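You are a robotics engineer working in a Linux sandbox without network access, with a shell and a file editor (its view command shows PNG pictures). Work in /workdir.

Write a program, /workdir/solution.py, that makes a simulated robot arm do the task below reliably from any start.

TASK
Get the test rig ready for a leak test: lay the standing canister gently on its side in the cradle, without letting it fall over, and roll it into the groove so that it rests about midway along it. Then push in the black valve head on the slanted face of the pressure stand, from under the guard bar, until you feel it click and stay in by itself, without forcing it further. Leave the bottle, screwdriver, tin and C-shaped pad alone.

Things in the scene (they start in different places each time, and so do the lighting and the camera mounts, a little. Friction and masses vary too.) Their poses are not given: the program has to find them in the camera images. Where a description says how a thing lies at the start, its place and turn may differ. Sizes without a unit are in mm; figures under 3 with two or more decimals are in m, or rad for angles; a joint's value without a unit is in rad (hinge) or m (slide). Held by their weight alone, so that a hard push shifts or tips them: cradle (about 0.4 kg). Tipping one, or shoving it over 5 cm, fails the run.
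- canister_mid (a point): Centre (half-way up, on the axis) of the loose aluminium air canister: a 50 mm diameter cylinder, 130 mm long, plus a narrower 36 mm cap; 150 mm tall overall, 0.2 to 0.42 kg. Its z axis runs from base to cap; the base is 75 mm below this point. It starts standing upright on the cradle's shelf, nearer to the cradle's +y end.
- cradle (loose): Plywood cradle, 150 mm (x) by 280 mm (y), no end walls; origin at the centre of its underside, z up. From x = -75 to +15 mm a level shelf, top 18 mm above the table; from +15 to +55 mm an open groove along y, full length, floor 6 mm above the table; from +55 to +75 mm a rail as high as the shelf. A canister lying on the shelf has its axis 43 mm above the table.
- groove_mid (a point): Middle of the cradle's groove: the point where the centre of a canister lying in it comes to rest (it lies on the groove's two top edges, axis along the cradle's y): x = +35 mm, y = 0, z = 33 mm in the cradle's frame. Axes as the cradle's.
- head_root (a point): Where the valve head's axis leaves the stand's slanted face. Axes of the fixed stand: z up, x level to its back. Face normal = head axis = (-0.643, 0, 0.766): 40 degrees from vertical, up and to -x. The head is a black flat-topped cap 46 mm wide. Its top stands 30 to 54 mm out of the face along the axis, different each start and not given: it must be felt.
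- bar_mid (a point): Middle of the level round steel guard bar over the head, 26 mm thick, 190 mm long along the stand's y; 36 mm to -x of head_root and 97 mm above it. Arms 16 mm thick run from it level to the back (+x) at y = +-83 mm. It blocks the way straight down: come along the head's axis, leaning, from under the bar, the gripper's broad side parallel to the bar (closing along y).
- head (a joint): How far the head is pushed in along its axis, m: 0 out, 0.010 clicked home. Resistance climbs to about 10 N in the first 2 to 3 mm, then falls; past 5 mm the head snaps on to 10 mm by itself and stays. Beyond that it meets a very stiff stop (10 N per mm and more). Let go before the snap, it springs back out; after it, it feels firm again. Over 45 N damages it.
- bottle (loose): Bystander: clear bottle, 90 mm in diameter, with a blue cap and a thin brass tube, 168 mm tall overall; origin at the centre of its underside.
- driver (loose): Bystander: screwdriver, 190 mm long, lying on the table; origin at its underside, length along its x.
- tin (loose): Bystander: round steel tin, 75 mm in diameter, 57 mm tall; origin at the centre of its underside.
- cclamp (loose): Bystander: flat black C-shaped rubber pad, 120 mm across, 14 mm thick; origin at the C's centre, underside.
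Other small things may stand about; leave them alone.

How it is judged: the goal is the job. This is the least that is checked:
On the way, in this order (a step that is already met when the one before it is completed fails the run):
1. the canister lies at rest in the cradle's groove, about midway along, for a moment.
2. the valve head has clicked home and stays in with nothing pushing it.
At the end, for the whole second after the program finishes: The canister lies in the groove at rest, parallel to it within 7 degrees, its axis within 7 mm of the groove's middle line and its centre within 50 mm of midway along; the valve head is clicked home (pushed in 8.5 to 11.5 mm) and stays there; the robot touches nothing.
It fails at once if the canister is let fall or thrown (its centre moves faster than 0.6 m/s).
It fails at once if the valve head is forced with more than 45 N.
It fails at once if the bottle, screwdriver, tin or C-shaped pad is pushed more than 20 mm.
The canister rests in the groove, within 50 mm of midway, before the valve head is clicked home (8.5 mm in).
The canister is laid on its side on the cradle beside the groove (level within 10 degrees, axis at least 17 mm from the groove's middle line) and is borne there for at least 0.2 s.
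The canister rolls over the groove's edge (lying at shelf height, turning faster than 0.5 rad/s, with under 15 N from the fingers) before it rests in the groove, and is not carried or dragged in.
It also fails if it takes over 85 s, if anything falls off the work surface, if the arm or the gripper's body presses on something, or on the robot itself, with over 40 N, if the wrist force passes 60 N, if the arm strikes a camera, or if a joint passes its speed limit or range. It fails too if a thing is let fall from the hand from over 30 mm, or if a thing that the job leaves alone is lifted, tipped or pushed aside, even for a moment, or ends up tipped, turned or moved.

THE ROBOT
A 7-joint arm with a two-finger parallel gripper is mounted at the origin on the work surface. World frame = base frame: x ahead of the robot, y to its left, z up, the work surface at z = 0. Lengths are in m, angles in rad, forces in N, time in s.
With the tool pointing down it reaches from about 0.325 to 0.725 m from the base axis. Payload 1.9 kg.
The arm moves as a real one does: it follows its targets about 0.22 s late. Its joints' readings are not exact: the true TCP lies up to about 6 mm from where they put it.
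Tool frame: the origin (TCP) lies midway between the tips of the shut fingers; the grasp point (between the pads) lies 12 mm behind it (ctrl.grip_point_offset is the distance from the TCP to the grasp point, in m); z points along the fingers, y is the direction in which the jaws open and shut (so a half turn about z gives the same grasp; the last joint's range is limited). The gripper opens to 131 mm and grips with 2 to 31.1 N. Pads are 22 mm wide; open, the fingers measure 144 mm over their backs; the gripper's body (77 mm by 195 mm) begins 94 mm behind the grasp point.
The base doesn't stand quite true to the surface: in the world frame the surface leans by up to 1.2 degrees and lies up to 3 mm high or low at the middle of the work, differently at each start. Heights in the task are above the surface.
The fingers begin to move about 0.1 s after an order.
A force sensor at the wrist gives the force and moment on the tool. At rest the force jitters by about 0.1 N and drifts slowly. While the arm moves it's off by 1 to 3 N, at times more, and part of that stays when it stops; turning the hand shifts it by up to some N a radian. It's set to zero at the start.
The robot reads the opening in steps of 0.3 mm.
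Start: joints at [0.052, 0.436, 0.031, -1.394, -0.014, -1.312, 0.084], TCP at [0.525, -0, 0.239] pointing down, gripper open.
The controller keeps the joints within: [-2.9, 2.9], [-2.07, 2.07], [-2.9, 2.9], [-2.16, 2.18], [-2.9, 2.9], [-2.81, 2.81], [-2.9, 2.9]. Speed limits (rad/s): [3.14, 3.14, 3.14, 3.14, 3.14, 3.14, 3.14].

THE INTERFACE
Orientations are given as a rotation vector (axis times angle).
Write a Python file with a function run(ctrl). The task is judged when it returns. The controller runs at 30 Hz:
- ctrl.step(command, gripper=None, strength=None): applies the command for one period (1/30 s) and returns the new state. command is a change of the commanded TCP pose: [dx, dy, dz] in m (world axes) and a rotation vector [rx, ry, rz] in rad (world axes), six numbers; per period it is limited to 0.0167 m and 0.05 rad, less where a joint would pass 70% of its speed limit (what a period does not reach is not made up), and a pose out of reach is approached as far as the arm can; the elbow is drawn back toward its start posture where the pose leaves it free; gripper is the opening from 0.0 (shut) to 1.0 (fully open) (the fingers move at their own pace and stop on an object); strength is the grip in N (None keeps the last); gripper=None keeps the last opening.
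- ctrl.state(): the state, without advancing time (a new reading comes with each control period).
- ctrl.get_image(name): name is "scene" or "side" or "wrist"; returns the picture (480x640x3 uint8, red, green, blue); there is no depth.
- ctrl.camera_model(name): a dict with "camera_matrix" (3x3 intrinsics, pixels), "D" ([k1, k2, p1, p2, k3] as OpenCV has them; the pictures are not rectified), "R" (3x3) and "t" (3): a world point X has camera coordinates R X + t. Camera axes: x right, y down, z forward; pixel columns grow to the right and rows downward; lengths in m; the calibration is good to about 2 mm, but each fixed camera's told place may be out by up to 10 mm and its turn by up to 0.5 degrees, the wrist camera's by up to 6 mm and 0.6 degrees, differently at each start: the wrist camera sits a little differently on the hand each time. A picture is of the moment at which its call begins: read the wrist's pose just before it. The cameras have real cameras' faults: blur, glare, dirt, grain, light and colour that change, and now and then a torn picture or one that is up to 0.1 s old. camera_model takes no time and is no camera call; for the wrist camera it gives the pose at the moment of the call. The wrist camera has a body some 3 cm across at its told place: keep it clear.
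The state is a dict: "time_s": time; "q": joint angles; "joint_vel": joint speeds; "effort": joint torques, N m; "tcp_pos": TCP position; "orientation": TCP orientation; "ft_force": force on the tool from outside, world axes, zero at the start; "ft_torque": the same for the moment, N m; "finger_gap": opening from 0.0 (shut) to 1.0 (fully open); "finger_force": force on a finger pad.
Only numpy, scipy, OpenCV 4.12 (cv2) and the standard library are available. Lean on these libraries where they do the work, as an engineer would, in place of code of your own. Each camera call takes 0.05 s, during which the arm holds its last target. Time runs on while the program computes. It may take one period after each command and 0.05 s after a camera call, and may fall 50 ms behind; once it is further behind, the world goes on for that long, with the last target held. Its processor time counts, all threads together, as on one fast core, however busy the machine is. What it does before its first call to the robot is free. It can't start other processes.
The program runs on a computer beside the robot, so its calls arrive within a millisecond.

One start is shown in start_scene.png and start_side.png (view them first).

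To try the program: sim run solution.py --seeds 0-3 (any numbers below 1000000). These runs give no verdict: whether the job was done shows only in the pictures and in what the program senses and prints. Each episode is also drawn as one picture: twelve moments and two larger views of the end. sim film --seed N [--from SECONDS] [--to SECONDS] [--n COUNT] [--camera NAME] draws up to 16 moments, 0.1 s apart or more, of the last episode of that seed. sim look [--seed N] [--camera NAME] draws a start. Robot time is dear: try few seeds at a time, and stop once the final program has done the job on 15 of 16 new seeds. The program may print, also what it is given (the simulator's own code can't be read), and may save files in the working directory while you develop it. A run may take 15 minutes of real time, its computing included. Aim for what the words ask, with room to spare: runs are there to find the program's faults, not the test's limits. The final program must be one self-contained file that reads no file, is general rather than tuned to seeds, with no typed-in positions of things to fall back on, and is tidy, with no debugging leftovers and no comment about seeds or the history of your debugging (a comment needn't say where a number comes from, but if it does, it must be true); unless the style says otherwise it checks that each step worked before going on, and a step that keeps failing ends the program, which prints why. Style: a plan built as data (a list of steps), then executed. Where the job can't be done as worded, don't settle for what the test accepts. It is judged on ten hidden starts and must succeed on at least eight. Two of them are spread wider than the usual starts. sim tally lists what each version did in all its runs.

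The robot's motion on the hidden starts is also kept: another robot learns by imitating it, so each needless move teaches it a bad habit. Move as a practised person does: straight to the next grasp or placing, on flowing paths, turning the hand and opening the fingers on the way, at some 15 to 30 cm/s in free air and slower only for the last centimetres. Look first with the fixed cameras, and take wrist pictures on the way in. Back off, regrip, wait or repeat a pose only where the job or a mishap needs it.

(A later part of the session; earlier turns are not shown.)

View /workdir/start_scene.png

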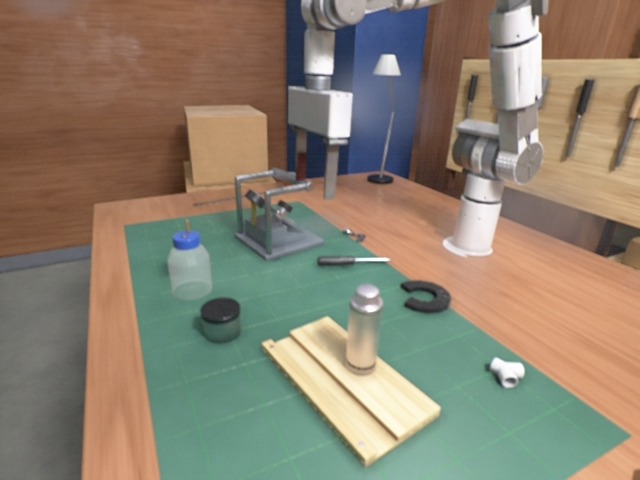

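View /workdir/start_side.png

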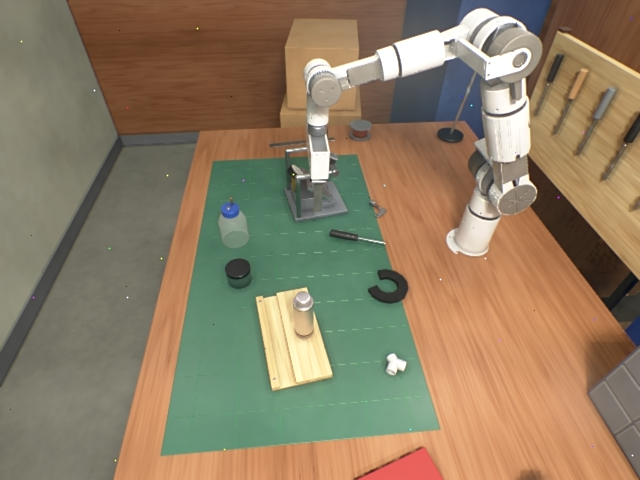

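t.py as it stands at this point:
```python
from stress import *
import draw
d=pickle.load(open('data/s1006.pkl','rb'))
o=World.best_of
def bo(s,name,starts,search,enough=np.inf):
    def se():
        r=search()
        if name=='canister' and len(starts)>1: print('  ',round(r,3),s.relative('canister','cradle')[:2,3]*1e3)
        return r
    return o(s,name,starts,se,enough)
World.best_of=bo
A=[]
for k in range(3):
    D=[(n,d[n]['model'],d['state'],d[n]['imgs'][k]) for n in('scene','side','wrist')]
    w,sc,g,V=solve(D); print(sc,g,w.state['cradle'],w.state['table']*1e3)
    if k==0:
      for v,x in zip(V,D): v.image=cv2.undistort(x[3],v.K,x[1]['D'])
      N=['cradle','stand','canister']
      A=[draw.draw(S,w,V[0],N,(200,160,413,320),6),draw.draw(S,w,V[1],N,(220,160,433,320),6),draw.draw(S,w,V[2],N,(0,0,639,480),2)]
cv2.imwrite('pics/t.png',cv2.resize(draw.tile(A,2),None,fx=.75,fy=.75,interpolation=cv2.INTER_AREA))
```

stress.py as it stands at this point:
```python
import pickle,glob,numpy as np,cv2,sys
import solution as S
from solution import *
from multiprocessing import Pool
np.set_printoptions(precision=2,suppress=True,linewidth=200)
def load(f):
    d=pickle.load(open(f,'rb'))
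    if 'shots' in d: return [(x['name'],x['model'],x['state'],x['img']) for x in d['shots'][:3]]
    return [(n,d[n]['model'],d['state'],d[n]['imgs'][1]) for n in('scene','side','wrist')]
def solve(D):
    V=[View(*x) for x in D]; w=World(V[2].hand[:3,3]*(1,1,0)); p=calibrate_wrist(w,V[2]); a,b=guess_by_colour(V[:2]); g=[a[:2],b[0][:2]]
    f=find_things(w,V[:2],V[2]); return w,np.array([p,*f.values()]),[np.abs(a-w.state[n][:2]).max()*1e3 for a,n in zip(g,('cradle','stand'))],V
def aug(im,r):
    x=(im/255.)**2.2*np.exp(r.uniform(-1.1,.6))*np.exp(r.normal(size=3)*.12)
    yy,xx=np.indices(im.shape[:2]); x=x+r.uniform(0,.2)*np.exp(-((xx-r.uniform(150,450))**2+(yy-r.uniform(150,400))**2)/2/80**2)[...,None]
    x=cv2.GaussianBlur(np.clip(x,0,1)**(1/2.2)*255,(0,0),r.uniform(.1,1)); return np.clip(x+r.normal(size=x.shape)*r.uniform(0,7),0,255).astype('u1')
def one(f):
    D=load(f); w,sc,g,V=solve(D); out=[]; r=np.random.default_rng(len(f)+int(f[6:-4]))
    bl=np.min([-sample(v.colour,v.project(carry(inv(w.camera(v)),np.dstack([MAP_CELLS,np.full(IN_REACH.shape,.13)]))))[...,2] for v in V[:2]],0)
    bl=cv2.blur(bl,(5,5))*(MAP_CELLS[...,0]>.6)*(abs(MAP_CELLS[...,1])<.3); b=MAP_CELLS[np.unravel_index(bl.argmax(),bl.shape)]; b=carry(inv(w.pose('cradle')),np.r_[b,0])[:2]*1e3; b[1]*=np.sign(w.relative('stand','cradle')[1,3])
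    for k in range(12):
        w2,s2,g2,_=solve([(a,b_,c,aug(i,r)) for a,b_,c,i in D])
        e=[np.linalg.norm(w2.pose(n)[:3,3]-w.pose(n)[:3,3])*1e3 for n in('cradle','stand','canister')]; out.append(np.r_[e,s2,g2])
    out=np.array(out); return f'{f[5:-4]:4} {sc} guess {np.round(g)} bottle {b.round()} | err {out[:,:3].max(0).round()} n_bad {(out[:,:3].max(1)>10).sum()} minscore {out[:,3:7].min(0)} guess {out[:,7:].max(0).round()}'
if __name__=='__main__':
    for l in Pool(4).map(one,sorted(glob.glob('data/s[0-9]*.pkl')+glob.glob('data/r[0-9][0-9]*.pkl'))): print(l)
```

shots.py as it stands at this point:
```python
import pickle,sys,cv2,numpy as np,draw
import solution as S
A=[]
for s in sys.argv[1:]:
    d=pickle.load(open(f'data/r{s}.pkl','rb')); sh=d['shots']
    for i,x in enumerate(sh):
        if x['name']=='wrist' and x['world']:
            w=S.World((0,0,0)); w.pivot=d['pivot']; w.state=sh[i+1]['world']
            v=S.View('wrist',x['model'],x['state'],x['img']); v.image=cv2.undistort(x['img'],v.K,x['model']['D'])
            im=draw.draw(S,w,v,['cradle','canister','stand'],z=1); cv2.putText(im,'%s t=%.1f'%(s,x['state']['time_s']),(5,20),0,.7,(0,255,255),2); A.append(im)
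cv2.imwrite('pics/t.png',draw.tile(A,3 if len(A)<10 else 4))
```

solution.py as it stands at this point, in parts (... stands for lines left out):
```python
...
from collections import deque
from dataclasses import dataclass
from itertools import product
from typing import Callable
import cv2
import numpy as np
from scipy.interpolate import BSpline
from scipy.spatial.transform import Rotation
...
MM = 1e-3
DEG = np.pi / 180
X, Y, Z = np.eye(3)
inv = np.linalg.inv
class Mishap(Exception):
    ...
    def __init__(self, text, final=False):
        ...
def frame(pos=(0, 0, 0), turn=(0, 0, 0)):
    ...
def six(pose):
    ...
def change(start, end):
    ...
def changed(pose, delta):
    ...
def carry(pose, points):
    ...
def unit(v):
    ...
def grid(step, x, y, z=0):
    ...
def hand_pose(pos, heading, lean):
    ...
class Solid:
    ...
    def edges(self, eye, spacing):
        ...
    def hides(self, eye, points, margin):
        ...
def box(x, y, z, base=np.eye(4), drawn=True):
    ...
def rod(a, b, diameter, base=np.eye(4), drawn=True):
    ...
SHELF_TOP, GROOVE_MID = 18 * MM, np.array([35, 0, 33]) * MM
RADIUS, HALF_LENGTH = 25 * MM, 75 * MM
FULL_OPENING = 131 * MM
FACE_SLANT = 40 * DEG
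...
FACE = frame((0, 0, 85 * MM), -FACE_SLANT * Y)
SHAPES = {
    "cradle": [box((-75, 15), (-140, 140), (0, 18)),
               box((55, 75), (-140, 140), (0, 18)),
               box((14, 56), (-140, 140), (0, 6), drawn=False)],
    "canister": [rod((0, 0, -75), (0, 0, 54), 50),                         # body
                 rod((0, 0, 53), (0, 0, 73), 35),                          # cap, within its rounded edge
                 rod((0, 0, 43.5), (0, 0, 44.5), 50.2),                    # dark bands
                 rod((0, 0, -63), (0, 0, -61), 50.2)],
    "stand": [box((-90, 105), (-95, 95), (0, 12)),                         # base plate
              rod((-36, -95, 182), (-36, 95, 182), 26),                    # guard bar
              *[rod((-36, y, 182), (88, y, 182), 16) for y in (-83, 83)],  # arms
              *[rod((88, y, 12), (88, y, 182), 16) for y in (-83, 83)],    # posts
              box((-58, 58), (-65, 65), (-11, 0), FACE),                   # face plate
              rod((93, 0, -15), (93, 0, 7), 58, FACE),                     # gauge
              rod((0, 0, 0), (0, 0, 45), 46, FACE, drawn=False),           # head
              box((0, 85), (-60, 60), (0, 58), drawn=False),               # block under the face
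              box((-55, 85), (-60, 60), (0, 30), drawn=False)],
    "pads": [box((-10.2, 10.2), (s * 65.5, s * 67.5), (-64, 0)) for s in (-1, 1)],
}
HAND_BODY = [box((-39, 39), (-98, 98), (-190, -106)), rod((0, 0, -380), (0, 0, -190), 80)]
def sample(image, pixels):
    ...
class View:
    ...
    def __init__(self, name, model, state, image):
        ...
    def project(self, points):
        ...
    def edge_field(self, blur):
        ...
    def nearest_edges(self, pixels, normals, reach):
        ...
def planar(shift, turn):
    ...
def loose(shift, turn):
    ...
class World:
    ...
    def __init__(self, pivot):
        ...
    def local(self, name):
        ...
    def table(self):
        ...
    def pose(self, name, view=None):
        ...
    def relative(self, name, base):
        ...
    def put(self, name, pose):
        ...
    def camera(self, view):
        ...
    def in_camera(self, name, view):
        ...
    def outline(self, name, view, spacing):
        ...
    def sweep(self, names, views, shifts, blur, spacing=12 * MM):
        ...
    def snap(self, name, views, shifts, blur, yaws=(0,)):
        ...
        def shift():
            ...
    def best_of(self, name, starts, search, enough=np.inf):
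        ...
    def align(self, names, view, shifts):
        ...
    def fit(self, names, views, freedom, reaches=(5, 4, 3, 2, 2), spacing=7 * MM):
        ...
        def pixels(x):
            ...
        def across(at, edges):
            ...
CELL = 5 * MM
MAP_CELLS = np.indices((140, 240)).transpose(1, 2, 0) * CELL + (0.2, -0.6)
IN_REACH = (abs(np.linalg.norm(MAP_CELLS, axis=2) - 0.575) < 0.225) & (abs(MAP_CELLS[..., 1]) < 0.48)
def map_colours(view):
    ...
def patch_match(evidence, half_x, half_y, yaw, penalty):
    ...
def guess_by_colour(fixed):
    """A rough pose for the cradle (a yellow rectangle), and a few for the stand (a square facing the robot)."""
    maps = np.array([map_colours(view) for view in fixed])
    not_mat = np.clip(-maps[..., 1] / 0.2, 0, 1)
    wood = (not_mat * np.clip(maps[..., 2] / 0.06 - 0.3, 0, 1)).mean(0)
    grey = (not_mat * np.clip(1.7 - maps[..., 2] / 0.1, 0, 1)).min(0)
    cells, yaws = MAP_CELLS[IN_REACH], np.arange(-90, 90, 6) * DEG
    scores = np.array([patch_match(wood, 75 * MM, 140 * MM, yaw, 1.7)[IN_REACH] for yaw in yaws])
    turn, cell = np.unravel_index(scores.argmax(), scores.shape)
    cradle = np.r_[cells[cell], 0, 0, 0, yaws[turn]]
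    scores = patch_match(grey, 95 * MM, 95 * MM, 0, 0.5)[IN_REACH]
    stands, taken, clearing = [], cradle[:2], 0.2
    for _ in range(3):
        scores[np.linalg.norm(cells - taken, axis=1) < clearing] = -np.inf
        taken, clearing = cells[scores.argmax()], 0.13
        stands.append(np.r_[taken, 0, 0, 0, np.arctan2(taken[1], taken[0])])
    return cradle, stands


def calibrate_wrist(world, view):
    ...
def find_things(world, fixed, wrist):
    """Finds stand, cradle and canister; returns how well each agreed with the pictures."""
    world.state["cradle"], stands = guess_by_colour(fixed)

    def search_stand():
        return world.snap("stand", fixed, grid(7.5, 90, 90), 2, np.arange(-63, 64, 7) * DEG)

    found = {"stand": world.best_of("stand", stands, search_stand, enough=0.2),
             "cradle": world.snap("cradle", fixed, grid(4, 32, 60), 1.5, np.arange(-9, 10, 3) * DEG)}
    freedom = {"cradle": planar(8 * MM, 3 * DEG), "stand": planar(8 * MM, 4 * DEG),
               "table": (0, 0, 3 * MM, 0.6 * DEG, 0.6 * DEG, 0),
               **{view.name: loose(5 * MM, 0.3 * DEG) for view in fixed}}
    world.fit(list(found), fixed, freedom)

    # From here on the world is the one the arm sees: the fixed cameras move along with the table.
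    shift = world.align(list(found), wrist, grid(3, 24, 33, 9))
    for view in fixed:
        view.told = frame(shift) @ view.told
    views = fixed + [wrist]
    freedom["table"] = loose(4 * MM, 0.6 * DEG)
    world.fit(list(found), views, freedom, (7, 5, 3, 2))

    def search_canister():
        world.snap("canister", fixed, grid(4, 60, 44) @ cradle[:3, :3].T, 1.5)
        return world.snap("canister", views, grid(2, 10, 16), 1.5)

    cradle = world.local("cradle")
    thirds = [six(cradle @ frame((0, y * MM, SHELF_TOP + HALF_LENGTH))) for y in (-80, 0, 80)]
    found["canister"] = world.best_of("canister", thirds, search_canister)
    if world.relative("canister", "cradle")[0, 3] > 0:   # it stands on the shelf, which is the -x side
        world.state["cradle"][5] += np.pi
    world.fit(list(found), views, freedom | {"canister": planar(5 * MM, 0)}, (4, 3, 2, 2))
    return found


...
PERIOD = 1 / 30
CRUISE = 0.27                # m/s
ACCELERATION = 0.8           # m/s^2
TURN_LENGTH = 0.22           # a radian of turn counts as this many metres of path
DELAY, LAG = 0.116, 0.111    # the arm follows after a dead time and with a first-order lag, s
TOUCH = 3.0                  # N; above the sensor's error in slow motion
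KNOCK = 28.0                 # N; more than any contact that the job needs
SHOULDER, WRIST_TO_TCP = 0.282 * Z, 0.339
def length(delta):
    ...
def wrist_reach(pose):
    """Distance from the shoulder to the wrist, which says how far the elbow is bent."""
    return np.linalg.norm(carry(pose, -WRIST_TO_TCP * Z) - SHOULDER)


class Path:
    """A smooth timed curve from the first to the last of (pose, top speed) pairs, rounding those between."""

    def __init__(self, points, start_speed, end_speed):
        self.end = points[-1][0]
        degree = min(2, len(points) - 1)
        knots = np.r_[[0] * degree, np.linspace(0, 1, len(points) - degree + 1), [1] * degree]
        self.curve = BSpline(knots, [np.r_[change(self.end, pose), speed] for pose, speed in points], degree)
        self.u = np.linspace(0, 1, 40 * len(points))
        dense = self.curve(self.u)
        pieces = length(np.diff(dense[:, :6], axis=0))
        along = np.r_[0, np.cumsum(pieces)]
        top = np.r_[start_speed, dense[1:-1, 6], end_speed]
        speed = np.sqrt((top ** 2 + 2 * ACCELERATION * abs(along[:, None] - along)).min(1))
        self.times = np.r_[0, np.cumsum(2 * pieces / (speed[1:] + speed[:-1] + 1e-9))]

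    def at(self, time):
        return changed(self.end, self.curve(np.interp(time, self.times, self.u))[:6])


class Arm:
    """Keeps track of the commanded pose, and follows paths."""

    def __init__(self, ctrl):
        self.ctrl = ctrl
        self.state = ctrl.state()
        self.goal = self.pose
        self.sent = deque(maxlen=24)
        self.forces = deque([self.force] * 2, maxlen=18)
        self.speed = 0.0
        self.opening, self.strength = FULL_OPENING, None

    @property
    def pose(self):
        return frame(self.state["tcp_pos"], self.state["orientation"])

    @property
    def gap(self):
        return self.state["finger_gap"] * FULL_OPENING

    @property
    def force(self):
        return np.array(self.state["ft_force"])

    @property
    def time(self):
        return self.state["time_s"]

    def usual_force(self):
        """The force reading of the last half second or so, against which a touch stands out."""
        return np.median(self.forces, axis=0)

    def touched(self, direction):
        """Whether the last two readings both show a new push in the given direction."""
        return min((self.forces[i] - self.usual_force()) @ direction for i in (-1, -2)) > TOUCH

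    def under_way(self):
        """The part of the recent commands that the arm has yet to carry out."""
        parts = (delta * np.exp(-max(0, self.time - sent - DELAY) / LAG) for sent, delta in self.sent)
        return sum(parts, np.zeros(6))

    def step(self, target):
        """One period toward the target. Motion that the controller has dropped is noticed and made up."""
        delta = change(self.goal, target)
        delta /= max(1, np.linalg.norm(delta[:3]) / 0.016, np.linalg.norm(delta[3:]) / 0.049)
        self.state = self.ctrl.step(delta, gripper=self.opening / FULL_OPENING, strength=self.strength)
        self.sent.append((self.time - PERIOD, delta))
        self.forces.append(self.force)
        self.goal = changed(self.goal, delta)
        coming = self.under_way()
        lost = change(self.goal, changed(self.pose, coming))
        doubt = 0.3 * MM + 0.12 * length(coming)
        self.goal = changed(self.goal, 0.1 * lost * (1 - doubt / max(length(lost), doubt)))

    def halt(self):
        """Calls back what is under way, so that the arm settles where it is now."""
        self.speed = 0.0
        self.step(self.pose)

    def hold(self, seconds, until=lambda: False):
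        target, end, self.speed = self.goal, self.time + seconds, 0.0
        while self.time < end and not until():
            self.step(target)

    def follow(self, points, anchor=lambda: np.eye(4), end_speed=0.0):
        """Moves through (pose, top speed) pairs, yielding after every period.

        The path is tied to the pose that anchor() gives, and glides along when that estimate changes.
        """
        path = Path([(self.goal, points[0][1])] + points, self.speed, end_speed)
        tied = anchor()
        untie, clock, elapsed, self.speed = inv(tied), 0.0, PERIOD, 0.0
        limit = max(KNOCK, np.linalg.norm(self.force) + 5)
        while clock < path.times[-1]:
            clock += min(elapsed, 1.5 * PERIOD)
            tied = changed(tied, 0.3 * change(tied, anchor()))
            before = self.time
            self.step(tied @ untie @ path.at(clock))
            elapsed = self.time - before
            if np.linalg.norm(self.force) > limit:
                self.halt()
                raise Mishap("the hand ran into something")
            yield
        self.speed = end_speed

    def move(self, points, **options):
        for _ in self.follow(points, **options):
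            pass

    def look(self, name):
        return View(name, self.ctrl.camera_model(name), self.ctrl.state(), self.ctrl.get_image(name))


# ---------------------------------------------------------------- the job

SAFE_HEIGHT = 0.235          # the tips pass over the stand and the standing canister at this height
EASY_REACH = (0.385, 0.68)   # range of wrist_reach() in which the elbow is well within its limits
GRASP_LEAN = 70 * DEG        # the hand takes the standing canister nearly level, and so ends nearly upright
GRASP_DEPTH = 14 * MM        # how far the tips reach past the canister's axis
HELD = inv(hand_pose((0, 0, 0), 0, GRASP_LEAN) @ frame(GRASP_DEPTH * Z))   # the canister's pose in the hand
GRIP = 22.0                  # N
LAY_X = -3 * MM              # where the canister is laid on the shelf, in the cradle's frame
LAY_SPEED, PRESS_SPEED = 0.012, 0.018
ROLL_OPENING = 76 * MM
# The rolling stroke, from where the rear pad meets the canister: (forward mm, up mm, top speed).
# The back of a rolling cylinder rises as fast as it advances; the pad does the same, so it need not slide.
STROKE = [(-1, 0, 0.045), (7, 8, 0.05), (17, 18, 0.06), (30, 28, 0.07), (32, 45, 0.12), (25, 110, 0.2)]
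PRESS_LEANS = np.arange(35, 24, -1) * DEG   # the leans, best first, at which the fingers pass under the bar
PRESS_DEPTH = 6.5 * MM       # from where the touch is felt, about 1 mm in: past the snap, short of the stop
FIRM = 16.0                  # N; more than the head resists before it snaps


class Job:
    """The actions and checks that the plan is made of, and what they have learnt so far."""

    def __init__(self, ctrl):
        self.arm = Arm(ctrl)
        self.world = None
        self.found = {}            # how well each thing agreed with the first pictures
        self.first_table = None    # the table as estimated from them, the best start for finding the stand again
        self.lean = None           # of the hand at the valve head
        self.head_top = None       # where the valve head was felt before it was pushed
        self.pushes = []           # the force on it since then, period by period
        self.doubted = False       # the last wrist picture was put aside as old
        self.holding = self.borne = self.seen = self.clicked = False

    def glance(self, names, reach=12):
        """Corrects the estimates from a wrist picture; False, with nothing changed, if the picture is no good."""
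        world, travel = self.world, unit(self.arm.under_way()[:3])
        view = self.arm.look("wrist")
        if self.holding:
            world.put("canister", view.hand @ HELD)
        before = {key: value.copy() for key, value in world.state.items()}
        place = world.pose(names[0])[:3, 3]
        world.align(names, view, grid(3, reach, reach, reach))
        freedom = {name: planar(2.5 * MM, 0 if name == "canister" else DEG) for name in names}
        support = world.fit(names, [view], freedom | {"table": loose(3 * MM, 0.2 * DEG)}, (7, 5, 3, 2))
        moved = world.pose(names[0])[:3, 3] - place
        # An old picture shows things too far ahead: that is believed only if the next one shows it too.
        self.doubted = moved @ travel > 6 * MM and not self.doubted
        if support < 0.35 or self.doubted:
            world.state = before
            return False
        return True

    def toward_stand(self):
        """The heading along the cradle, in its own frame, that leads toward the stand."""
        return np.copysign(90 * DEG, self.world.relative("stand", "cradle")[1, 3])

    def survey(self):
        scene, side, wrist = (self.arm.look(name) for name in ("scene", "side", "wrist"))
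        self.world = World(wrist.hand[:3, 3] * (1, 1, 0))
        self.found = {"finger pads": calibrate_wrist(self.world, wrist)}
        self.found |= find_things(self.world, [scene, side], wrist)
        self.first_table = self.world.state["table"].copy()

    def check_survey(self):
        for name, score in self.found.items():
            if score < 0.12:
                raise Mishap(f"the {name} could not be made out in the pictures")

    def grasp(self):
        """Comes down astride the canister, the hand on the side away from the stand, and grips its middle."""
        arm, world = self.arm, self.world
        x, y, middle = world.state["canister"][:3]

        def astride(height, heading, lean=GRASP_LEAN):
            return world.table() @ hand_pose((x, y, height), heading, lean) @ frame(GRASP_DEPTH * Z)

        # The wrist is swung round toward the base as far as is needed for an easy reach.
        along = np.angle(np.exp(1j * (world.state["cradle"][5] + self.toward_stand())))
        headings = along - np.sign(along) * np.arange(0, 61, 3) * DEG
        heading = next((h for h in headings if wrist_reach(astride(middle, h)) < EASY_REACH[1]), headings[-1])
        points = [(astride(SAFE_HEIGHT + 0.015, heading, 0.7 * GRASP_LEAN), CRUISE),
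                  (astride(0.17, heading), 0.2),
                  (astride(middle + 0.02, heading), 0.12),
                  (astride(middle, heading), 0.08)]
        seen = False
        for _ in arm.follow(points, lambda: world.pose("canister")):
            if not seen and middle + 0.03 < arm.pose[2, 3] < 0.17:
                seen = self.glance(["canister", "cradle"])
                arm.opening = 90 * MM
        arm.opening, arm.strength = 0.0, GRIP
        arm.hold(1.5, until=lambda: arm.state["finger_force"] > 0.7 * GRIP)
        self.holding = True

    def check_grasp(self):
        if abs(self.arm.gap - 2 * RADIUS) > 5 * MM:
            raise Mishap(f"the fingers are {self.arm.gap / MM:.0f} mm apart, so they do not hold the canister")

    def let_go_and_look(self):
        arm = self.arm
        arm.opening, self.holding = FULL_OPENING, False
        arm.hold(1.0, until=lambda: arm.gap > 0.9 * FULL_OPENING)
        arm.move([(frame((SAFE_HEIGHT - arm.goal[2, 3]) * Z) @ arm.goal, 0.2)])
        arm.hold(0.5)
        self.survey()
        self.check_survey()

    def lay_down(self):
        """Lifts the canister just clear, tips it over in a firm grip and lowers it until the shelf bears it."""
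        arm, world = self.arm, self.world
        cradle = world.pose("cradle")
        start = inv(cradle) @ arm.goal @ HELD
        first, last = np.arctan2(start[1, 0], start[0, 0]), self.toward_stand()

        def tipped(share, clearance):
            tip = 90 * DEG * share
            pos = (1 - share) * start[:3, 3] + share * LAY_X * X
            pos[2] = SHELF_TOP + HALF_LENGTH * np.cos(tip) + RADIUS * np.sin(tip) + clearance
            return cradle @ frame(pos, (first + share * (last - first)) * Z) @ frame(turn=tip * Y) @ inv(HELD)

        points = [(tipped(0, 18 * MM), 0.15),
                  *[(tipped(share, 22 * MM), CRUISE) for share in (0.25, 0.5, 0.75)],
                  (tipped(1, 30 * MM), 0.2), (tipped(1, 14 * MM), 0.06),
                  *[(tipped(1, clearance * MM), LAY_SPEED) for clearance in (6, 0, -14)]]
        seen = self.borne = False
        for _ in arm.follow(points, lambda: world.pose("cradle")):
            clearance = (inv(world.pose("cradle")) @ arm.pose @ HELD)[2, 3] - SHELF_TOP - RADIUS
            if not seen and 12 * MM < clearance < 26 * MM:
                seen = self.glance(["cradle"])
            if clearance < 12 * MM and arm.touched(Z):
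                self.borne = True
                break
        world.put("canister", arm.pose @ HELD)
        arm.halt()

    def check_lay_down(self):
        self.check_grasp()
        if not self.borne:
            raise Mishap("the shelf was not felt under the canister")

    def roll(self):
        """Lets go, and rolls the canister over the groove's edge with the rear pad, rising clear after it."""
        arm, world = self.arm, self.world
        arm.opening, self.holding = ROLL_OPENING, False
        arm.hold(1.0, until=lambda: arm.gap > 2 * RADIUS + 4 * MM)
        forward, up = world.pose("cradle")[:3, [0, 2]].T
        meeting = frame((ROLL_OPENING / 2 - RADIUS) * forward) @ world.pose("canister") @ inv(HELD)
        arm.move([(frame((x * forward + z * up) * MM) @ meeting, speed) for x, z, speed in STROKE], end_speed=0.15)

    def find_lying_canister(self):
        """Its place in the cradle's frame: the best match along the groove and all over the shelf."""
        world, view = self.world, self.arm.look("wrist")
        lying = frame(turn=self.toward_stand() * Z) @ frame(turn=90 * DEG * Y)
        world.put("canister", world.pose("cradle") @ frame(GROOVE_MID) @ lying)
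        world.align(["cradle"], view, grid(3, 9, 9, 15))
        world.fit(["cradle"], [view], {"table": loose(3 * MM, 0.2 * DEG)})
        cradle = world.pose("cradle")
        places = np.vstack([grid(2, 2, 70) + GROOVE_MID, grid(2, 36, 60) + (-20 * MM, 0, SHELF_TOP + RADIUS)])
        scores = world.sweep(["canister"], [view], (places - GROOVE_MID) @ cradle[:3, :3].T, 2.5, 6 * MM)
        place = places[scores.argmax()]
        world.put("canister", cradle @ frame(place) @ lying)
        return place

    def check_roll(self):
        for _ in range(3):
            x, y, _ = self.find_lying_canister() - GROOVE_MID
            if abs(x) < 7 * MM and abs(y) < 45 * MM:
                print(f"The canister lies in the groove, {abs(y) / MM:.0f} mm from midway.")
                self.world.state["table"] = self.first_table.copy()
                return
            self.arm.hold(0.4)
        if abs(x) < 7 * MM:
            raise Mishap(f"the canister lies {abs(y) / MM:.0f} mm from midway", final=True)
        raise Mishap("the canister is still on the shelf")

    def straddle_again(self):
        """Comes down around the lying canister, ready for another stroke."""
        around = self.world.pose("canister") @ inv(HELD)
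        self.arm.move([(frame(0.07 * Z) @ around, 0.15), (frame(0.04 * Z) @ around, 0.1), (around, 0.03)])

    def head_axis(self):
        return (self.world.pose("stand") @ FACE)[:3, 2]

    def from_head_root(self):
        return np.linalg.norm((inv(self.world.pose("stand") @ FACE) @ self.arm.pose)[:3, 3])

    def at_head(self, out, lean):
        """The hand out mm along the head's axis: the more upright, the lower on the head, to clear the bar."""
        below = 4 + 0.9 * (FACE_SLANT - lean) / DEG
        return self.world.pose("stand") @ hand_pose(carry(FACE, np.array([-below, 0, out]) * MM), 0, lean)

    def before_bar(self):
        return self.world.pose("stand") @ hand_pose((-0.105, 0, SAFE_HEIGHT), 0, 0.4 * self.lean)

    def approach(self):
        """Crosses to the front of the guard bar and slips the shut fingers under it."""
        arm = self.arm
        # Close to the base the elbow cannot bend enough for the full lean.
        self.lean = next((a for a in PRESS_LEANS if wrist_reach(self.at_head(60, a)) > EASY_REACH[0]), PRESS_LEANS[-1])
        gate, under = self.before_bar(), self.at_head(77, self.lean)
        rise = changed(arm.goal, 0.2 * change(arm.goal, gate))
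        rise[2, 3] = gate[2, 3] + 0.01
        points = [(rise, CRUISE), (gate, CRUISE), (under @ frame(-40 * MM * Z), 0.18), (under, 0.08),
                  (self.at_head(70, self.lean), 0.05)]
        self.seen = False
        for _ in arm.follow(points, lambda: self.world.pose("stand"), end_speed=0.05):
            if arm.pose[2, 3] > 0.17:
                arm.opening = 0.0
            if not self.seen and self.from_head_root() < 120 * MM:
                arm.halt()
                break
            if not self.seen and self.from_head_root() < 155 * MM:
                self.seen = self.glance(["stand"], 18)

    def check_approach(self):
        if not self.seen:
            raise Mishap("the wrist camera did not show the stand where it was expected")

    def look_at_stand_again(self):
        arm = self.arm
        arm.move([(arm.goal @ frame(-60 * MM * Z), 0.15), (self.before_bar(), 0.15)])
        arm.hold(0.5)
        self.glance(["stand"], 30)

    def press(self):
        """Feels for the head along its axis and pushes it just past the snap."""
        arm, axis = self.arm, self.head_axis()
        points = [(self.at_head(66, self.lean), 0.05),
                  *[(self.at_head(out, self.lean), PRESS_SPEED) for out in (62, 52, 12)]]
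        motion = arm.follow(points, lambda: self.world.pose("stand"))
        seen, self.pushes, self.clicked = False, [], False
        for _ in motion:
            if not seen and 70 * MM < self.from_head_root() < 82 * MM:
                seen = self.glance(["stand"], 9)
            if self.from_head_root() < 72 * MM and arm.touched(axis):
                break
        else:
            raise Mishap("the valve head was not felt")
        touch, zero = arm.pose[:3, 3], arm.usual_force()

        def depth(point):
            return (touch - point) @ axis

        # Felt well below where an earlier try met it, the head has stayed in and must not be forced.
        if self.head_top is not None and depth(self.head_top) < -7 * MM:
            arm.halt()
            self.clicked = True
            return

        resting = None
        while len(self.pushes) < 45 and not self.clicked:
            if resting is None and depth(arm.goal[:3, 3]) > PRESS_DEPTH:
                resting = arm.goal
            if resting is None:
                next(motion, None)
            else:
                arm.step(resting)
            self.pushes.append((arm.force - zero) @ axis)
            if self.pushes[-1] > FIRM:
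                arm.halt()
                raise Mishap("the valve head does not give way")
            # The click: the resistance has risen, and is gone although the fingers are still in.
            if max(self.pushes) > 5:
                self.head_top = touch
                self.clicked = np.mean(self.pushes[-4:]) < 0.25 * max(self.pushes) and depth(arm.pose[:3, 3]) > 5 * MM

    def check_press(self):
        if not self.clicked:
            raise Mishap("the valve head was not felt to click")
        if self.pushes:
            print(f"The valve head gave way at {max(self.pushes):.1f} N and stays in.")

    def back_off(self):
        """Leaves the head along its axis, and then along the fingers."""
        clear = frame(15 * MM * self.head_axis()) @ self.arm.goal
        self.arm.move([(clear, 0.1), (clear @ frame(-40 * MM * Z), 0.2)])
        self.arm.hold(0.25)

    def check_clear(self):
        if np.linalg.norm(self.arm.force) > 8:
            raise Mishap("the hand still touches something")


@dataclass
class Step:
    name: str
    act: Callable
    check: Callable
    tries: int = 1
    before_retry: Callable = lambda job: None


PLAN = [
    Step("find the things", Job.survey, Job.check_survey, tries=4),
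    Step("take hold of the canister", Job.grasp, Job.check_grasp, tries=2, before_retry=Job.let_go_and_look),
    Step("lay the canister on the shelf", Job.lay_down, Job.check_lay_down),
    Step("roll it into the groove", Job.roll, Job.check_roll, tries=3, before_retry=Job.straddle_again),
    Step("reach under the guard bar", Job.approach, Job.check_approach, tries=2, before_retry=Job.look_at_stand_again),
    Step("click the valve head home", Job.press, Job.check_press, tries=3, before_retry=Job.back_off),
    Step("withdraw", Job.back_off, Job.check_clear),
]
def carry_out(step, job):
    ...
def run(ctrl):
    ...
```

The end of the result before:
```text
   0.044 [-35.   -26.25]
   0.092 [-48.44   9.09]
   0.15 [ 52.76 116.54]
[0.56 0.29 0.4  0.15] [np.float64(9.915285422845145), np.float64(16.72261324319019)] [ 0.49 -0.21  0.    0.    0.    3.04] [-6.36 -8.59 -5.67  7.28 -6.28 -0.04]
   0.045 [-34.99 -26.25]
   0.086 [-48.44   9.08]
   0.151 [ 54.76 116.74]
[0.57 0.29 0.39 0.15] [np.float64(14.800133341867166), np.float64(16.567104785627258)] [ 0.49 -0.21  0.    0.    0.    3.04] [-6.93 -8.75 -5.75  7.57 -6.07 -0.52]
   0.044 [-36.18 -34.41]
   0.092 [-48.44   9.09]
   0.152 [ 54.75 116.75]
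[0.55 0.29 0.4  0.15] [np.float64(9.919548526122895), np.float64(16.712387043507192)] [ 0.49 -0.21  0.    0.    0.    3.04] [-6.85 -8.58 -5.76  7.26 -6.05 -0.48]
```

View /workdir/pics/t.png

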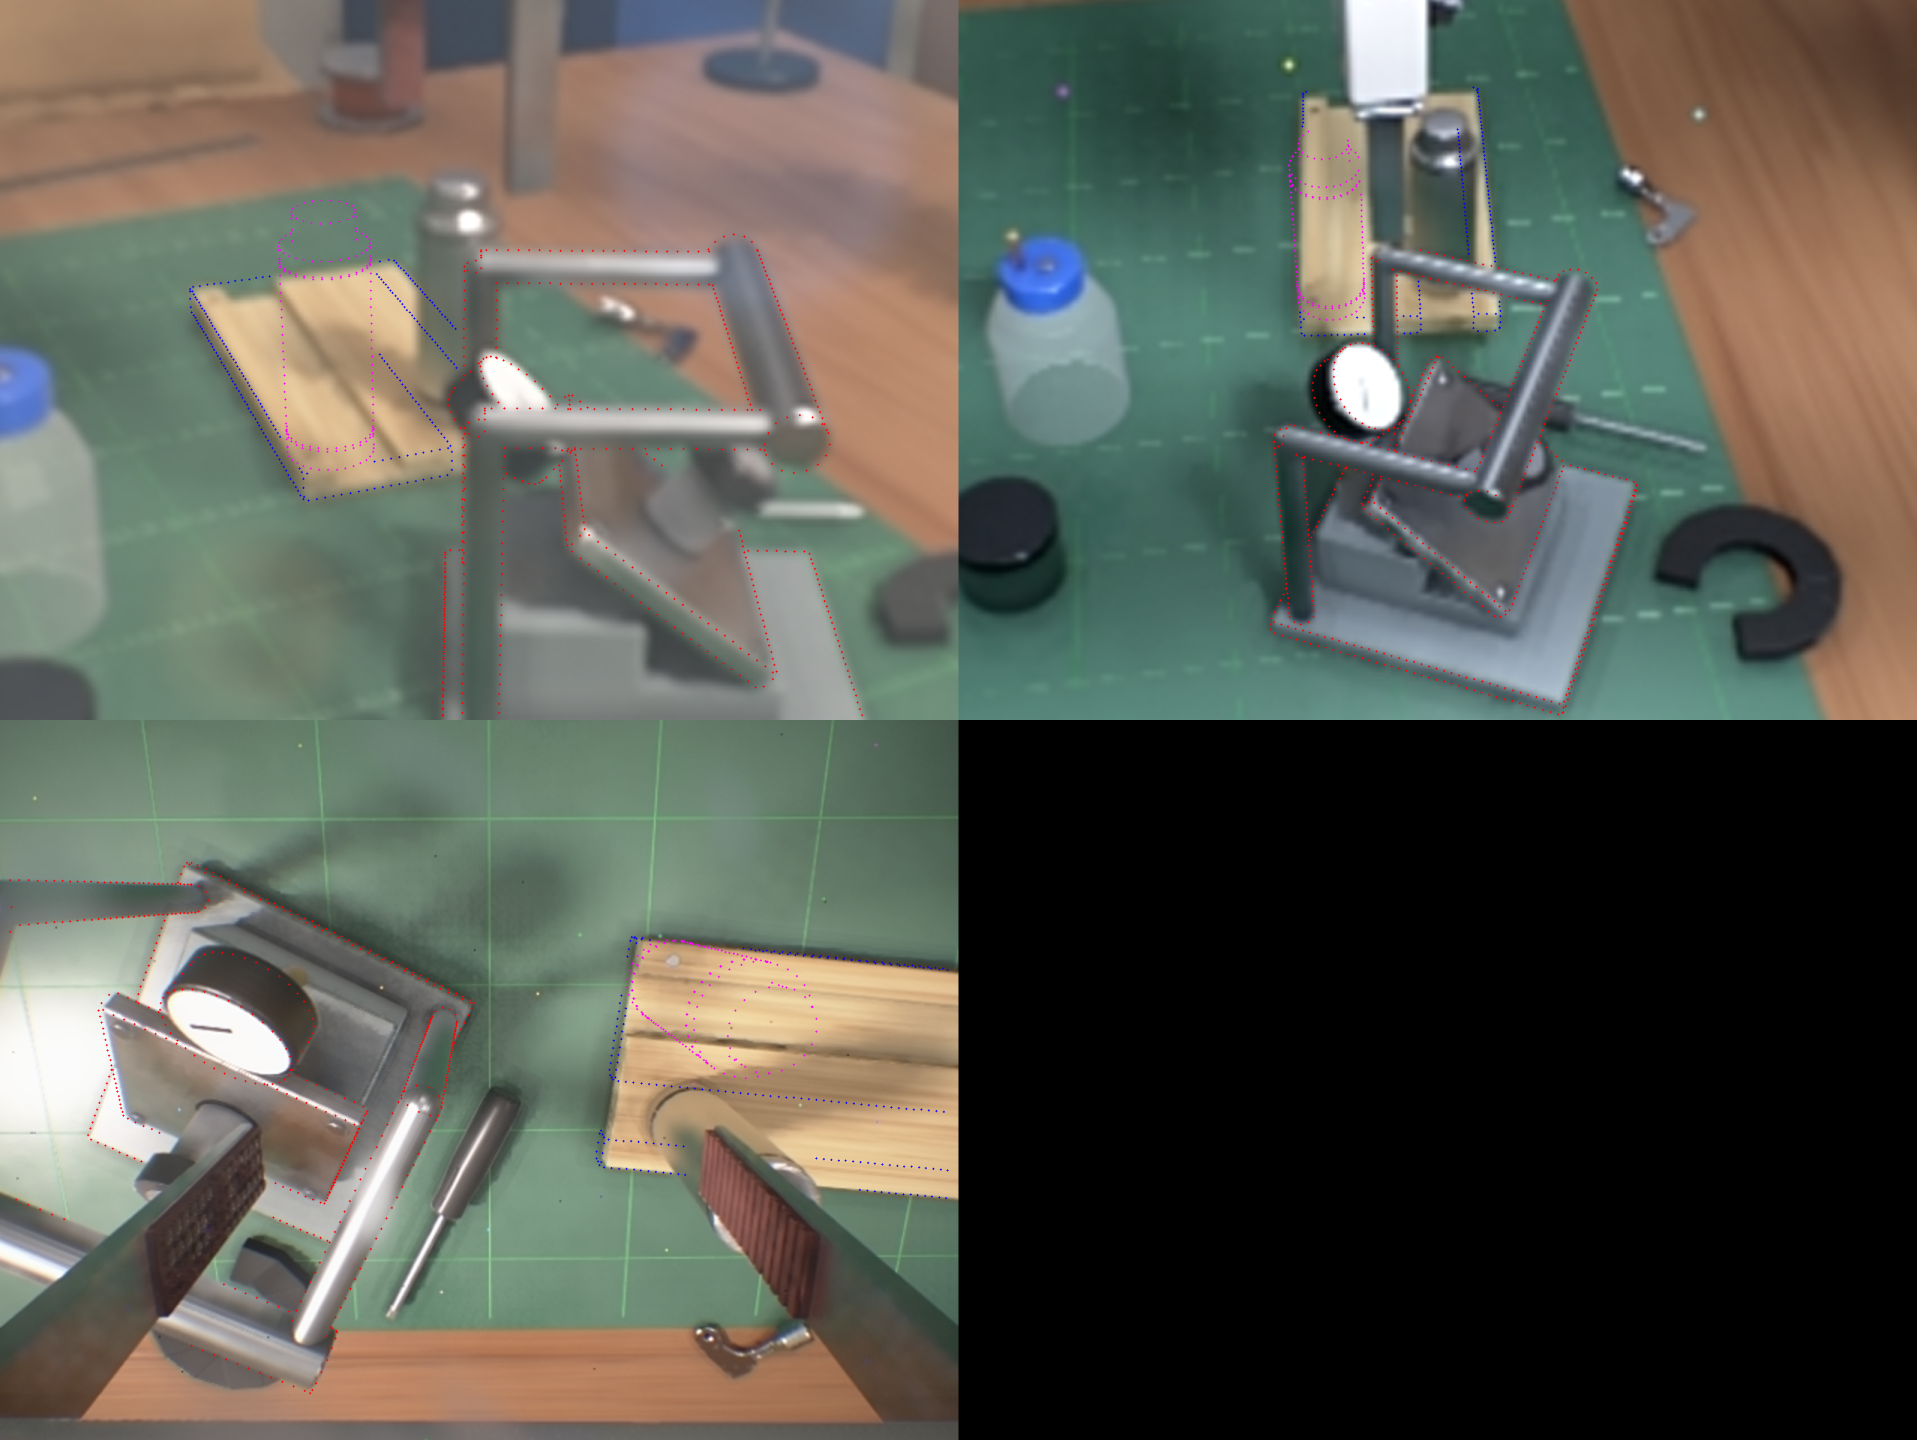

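```bash
cd /workdir; python3 - <<'E'
s=open('solution.py').read()
a=s.index("    def search_canister():");b=s.index('    world.fit(list(found), views, freedom | {"canister"')
s=s[:a]+'''    # What hides the canister differs from place to place, so the shelf is searched patch by patch.
    def search_canister():
        world.snap("canister", fixed, grid(4, 16, 24) @ cradle[:3, :3].T, 1.5)
        return world.snap("canister", views, grid(2, 6, 12), 1.5)

    cradle = world.local("cradle")
    patches = [six(cradle @ frame((x * MM, y * MM, SHELF_TOP + HALF_LENGTH)))
               for x, y in product((-42, -18), range(-96, 97, 48))]
    found["canister"] = world.best_of("canister", patches, search_canister)
'''+s[b:]
s=s.replace("A rough pose for the cradle (a yellow rectangle), and a few for the stand (a square facing the robot).","A rough pose for the cradle (a yellow rectangle, shelf toward the robot), and a few for the stand.")
open('solution.py','w').write(s)
E
cat > t.py <<'E'
from stress import *
import time,copy
o=World.best_of; R=[]
def bo(s,name,starts,search,enough=np.inf):
    def se():
        r=search()
        if name=='canister' and len(starts)>1: R.append((r,s.relative('canister','cradle')[:2,3]*1e3))
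        return r
    return o(s,name,starts,se,enough)
World.best_of=bo
for f in sorted(glob.glob('data/s[0-9]*.pkl')+glob.glob('data/r2[0-9]*.pkl')):
    R.clear(); t=time.process_time(); solve(load(f)); t=time.process_time()-t; b=max(R,key=lambda r:r[0])
    print(f[5:-4],round(b[0],2),b[1].round(),'next',round(max(r[0] for r in R if np.linalg.norm(r[1]-b[1])>20),2),round(t,2),end=' | ')
print()
for s in (20,21,22,23,24,25):
    d=pickle.load(open(f'data/r{s}.pkl','rb'))
    for x in d['shots'][3:-2]:
        t=x['state']['time_s']; names=['canister','cradle'] if t<4 else ['cradle'] if t<7 else None if t<9.5 else ['stand']
        if not names: continue
        v=View('wrist',x['model'],x['state'],x['img']); out=[]
        for off in ([0,0],[.035,0],[-.035,0],[0,.035],[0,-.035]):
            w=World((0,0,0)); w.pivot=d['pivot']; w.state=copy.deepcopy(x['world']); w.state[names[0]][:2]+=off
            if names==['cradle']: w.put('canister',v.hand@HELD)
            w.align(names,v,grid(3,12,12,12)); fr={n: planar(2.5*MM,0 if n=='canister' else DEG) for n in names}
            sup=w.fit(names,[v],fr|{"table": loose(3 * MM, 0.2 * DEG)},(7,5,3,2)); out+=[(sup,w.sweep(names[:1],[v],np.zeros((1,3)),2.5,6*MM)[0])]
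        print(s,names[0],*np.array(out).T)
E
OMP_NUM_THREADS=1 python3 t.py
```

```text
r20 0.25 [-32. -12.] next 0.1 0.74 | r21 0.27 [-30.  62.] next 0.08 0.73 | r22 0.35 [-30.  90.] next 0.08 0.81 | r23 0.3 [-34.  42.] next 0.12 0.8 | r24 0.29 [-34.  70.] next 0.12 0.84 | r25 0.31 [-40.  88.] next 0.1 0.79 | s0 0.35 [-34.  16.] next 0.1 0.8 | s1 0.25 [-46.  88.] next 0.09 0.79 | s10 0.3 [-28.  -2.] next 0.06 0.76 | s1006 0.25 [-37.  90.] next 0.08 0.78 | s11 0.36 [-31.  76.] next 0.11 0.75 | s12 0.19 [-28.  40.] next 0.1 0.79 | s13 0.25 [-39.  -4.] next 0.11 0.79 | s14 0.29 [-30.  48.] next 0.08 0.78 | s15 0.31 [-22.  16.] next 0.09 0.74 | s2 0.35 [-36.  86.] next 0.07 0.78 | s3 0.24 [-30.  36.] next 0.09 0.79 | s4 0.37 [-26.  60.] next 0.12 0.8 | s5 0.3 [-26.  80.] next 0.07 0.81 | s6 0.3 [-22. -60.] next 0.15 0.78 | s7 0.33 [-30.  94.] next 0.1 0.82 | s8 0.36 [-28. 100.] next 0.09 0.77 | s9 0.29 [-25.  70.] next 0.07 0.79 | 
20 canister [0.81 0.31 0.38 0.48 0.63] [ 0.38 -0.06 -0.03  0.14  0.06]
20 cradle [1.   0.31 0.39 1.   0.64] [0.52 0.18 0.17 0.51 0.31]
20 stand [0.75 0.32 0.27 0.23 0.29] [0.44 0.15 0.11 0.16 0.12]
20 stand [0.64 0.21 0.21 0.25 0.27] [0.48 0.13 0.1  0.2  0.15]
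21 canister [0.52 0.33 0.46 0.54 0.32] [ 0.25 -0.07  0.01  0.04 -0.01]
21 canister [0.49 0.38 0.46 0.5  0.33] [ 0.3  -0.04  0.04  0.09 -0.03]
21 cradle [0.88 0.32 0.2  0.56 0.86] [0.51 0.2  0.1  0.3  0.51]
21 stand [0.48 0.21 0.17 0.29 0.23] [0.38 0.1  0.1  0.19 0.11]
21 stand [0.5  0.24 0.19 0.23 0.28] [0.39 0.09 0.07 0.14 0.14]
22 canister [0.85 0.23 0.34 0.37 0.41] [ 0.36 -0.    0.15  0.13  0.08]
22 cradle [0.99 0.39 0.22 1.   0.61] [0.54 0.22 0.11 0.54 0.3 ]
22 stand [0.62 0.21 0.2  0.18 0.17] [0.39 0.13 0.07 0.14 0.08]
22 stand [0.65 0.24 0.16 0.19 0.15] [0.42 0.14 0.07 0.14 0.05]
23 canister [0.76 0.42 0.3  0.64 0.44] [ 0.27 -0.04 -0.04  0.12  0.07]
23 cradle [0.72 0.38 0.16 0.51 0.82] [0.39 0.19 0.07 0.23 0.39]
23 stand [0.7  0.23 0.26 0.38 0.26] [0.43 0.11 0.12 0.19 0.11]
23 stand [0.7  0.24 0.25 0.3  0.27] [0.47 0.11 0.13 0.17 0.13]
24 canister [0.75 0.28 0.35 0.38 0.6 ] [ 0.24 -0.03  0.02  0.08  0.03]
24 cradle [0.94 0.31 0.3  1.   0.61] [0.5  0.18 0.12 0.5  0.29]
24 stand [0.66 0.25 0.22 0.32 0.31] [0.41 0.12 0.12 0.15 0.15]
24 stand [0.6  0.19 0.22 0.28 0.24] [0.45 0.12 0.14 0.16 0.12]
25 canister [0.79 0.45 0.5  0.66 0.42] [ 0.35 -0.02  0.    0.06  0.07]
25 cradle [1.   0.27 0.28 0.96 1.  ] [0.49 0.14 0.35 0.5  0.5 ]
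25 stand [0.72 0.21 0.25 0.34 0.25] [0.45 0.13 0.14 0.2  0.11]
25 stand [0.74 0.22 0.2  0.29 0.26] [0.45 0.15 0.14 0.21 0.11]
25 stand [0.72 0.22 0.22 0.29 0.28] [0.47 0.11 0.11 0.19 0.14]
```

```bash
cd /workdir; python3 - <<'E'
s=open('solution.py').read()
s=s.replace('''        support = world.fit(names, [view], freedom | {"table": loose(3 * MM, 0.2 * DEG)}, (7, 5, 3, 2))
''','''        world.fit(names, [view], freedom | {"table": loose(3 * MM, 0.2 * DEG)}, (7, 5, 3, 2))
        agreement = world.sweep(names[:1], [view], np.zeros((1, 3)), 2.5)[0]
''').replace("if support < 0.35 or self.doubted:","if agreement < LEAST_AGREEMENT[names[0]] or self.doubted:")
s=s.replace('''FIRM = 16.0                  # N; more than the head resists before it snaps
''','''FIRM = 16.0                  # N; more than the head resists before it snaps
LEAST_AGREEMENT = {"canister": 0.16, "cradle": 0.25, "stand": 0.24}   # for a wrist picture to be believed
''')
s=s.replace('''        seen = False
        for _ in arm.follow(points, lambda: world.pose("canister")):
            if not seen and middle + 0.03 < arm.pose[2, 3] < 0.17:
                seen = self.glance(["canister", "cradle"])
''','''        names, sure, seen = ["canister", "cradle"], self.found["canister"] > 0.22, False
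        for _ in arm.follow(points, lambda: world.pose("canister")):
            # A weak find must be confirmed while the fingers are still above the canister's top.
            if not sure and arm.pose[2, 3] < 0.228 and np.linalg.norm(arm.pose[:2, 3] - (x, y)) < 0.06:
                sure = self.glance(names) or self.glance(names)
                if not sure:
                    arm.halt()
                    raise Mishap("the wrist camera did not show the canister where it was expected")
            if not seen and middle + 0.03 < arm.pose[2, 3] < 0.17:
                seen = self.glance(names)
''')
s=s.replace('''        arm.hold(1.0, until=lambda: arm.gap > 0.9 * FULL_OPENING)
''','''        arm.hold(0.7)
''').replace("Job.check_grasp, tries=2","Job.check_grasp, tries=3")
s=s.replace("world.sweep(names[:1], [view], np.zeros((1, 3)), 2.5)[0]","world.sweep(names[:1], [view], np.zeros((1, 3)), 2.5, 6 * MM)[0]")
open('solution.py','w').write(s)
E
cat > fault_tail.py <<'E'

N={}
def once(k): N[k]=N.get(k,0)+1; return N[k]
def f_grasp(j):
    if once('g')==1: j.world.state['canister'][0]+=0.066
    j.found['canister']=.15
    Job.grasp(j)
_sw=World.sweep
def sw(s,n,v,sh,*a):
    r=_sw(s,n,v,sh,*a)
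    if len(sh)==1: print('  agreement',n,r.round(2),v[0].hand[2,3].round(3))
    return r
World.sweep=sw
def f_press(j):
    n=once('p'); Job.press(j)
    if n==1: j.clicked=False
PLAN[1].act=f_grasp;PLAN[5].act=f_press
E
cat solution.py fault_tail.py rec_tail.py > fault.py; sim run fault.py --seeds 1006; mv data/last.pkl data/f1006.pkl; python3 -c "
import pickle;L=pickle.load(open('data/f1006.pkl','rb'))['log'];print('lowest TCP in first try',min(l['tcp_pos'][2] for l in L if l['time_s']<4.5))"; OMP_NUM_THREADS=1 python3 stress.py | cut -c1-5,58-
```

```text
seed 1006: ran (21.33 s, 1.55 s of it while the program computed)
  peaks (forces smoothed over 0.04 s; joint_speed as a share of its limit): {'wrist_N': 19.65, 'joint_speed': 0.58}
  printed:
      agreement ['canister'] [0.02] 0.228
      agreement ['canister'] [0.03] 0.227
    Trying to take hold of the canister: the wrist camera did not show the canister where it was expected.
      agreement ['canister'] [0.29] 0.226
      agreement ['canister'] [0.28] 0.166
      agreement ['cradle'] [0.47] 0.041
    The canister lies in the groove, 12 mm from midway.
      agreement ['stand'] [0.37] 0.204
      agreement ['stand'] [0.42] 0.134
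    Trying to click the valve head home: the valve head was not felt to click.
      agreement ['stand'] [0.41] 0.136
    Done.
seed 1006 drawn, picture: /workdir/pics/film_38_1006.png
1 run
lowest TCP in first try 0.22070117944994025
r11  96.] | err [2. 3. 2.] n_bad 0 minscore [0.5  0.19 0.31 0.27] guess [18. 27.]
r20  96.] | err [3. 5. 3.] n_bad 0 minscore [0.47 0.23 0.18 0.18] guess [36. 18.]
r21  .] | err [4. 3. 4.] n_bad 0 minscore [0.46 0.16 0.3  0.21] guess [  3. 111.]
r22  80.] | err [2. 5. 3.] n_bad 0 minscore [0.5  0.21 0.32 0.28] guess [31. 30.]
r23  .] | err [10. 11.  9.] n_bad 1 minscore [0.45 0.16 0.35 0.23] guess [33. 15.]
r24  32.] | err [6. 4. 2.] n_bad 0 minscore [0.56 0.24 0.2  0.22] guess [35. 28.]
r25  07.] | err [4. 4. 3.] n_bad 0 minscore [0.61 0.17 0.33 0.21] guess [  9. 315.]
s0   98.] | err [3. 2. 8.] n_bad 0 minscore [0.41 0.22 0.34 0.26] guess [19. 11.]
s1   .] | err [8. 3. 3.] n_bad 0 minscore [0.57 0.19 0.21 0.12] guess [ 8. 12.]
s10  62.] | err [2. 2. 2.] n_bad 0 minscore [0.4  0.21 0.36 0.23] guess [12. 21.]
s1006228.] | err [1. 1. 2.] n_bad 0 minscore [0.51 0.19 0.3  0.18] guess [11. 68.]
s11  91.] | err [2. 4. 2.] n_bad 0 minscore [0.51 0.19 0.31 0.28] guess [31. 24.]
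s12  10.] | err [2. 1. 5.] n_bad 0 minscore [0.57 0.17 0.28 0.13] guess [12. 16.]
s13  34.] | err [2. 2. 3.] n_bad 0 minscore [0.51 0.25 0.3  0.14] guess [ 23. 720.]
s14  47.] | err [3. 3. 3.] n_bad 0 minscore [0.6  0.26 0.27 0.19] guess [15.  8.]
s15  30.] | err [ 5. 13.  2.] n_bad 1 minscore [0.57 0.12 0.24 0.2 ] guess [11. 23.]
s2   48.] | err [2. 2. 2.] n_bad 0 minscore [0.55 0.23 0.33 0.3 ] guess [35. 85.]
s3   43.] | err [5. 3. 2.] n_bad 0 minscore [0.47 0.2  0.29 0.19] guess [18. 14.]
s4   30.] | err [2. 3. 2.] n_bad 0 minscore [0.45 0.14 0.3  0.26] guess [44. 15.]
s5   53.] | err [2. 4. 2.] n_bad 0 minscore [0.65 0.24 0.27 0.2 ] guess [23.  8.]
s6   78.] | err [5. 7. 5.] n_bad 0 minscore [0.43 0.14 0.27 0.14] guess [12. 99.]
s7   66.] | err [6. 3. 2.] n_bad 0 minscore [0.57 0.2  0.26 0.26] guess [30. 12.]
s8   .] | err [2. 2. 2.] n_bad 0 minscore [0.43 0.19 0.3  0.27] guess [11. 13.]
s9   99.] | err [ 19. 809.  35.] n_bad 1 minscore [0.53 0.07 0.25 0.14] guess [29. 60.]
```

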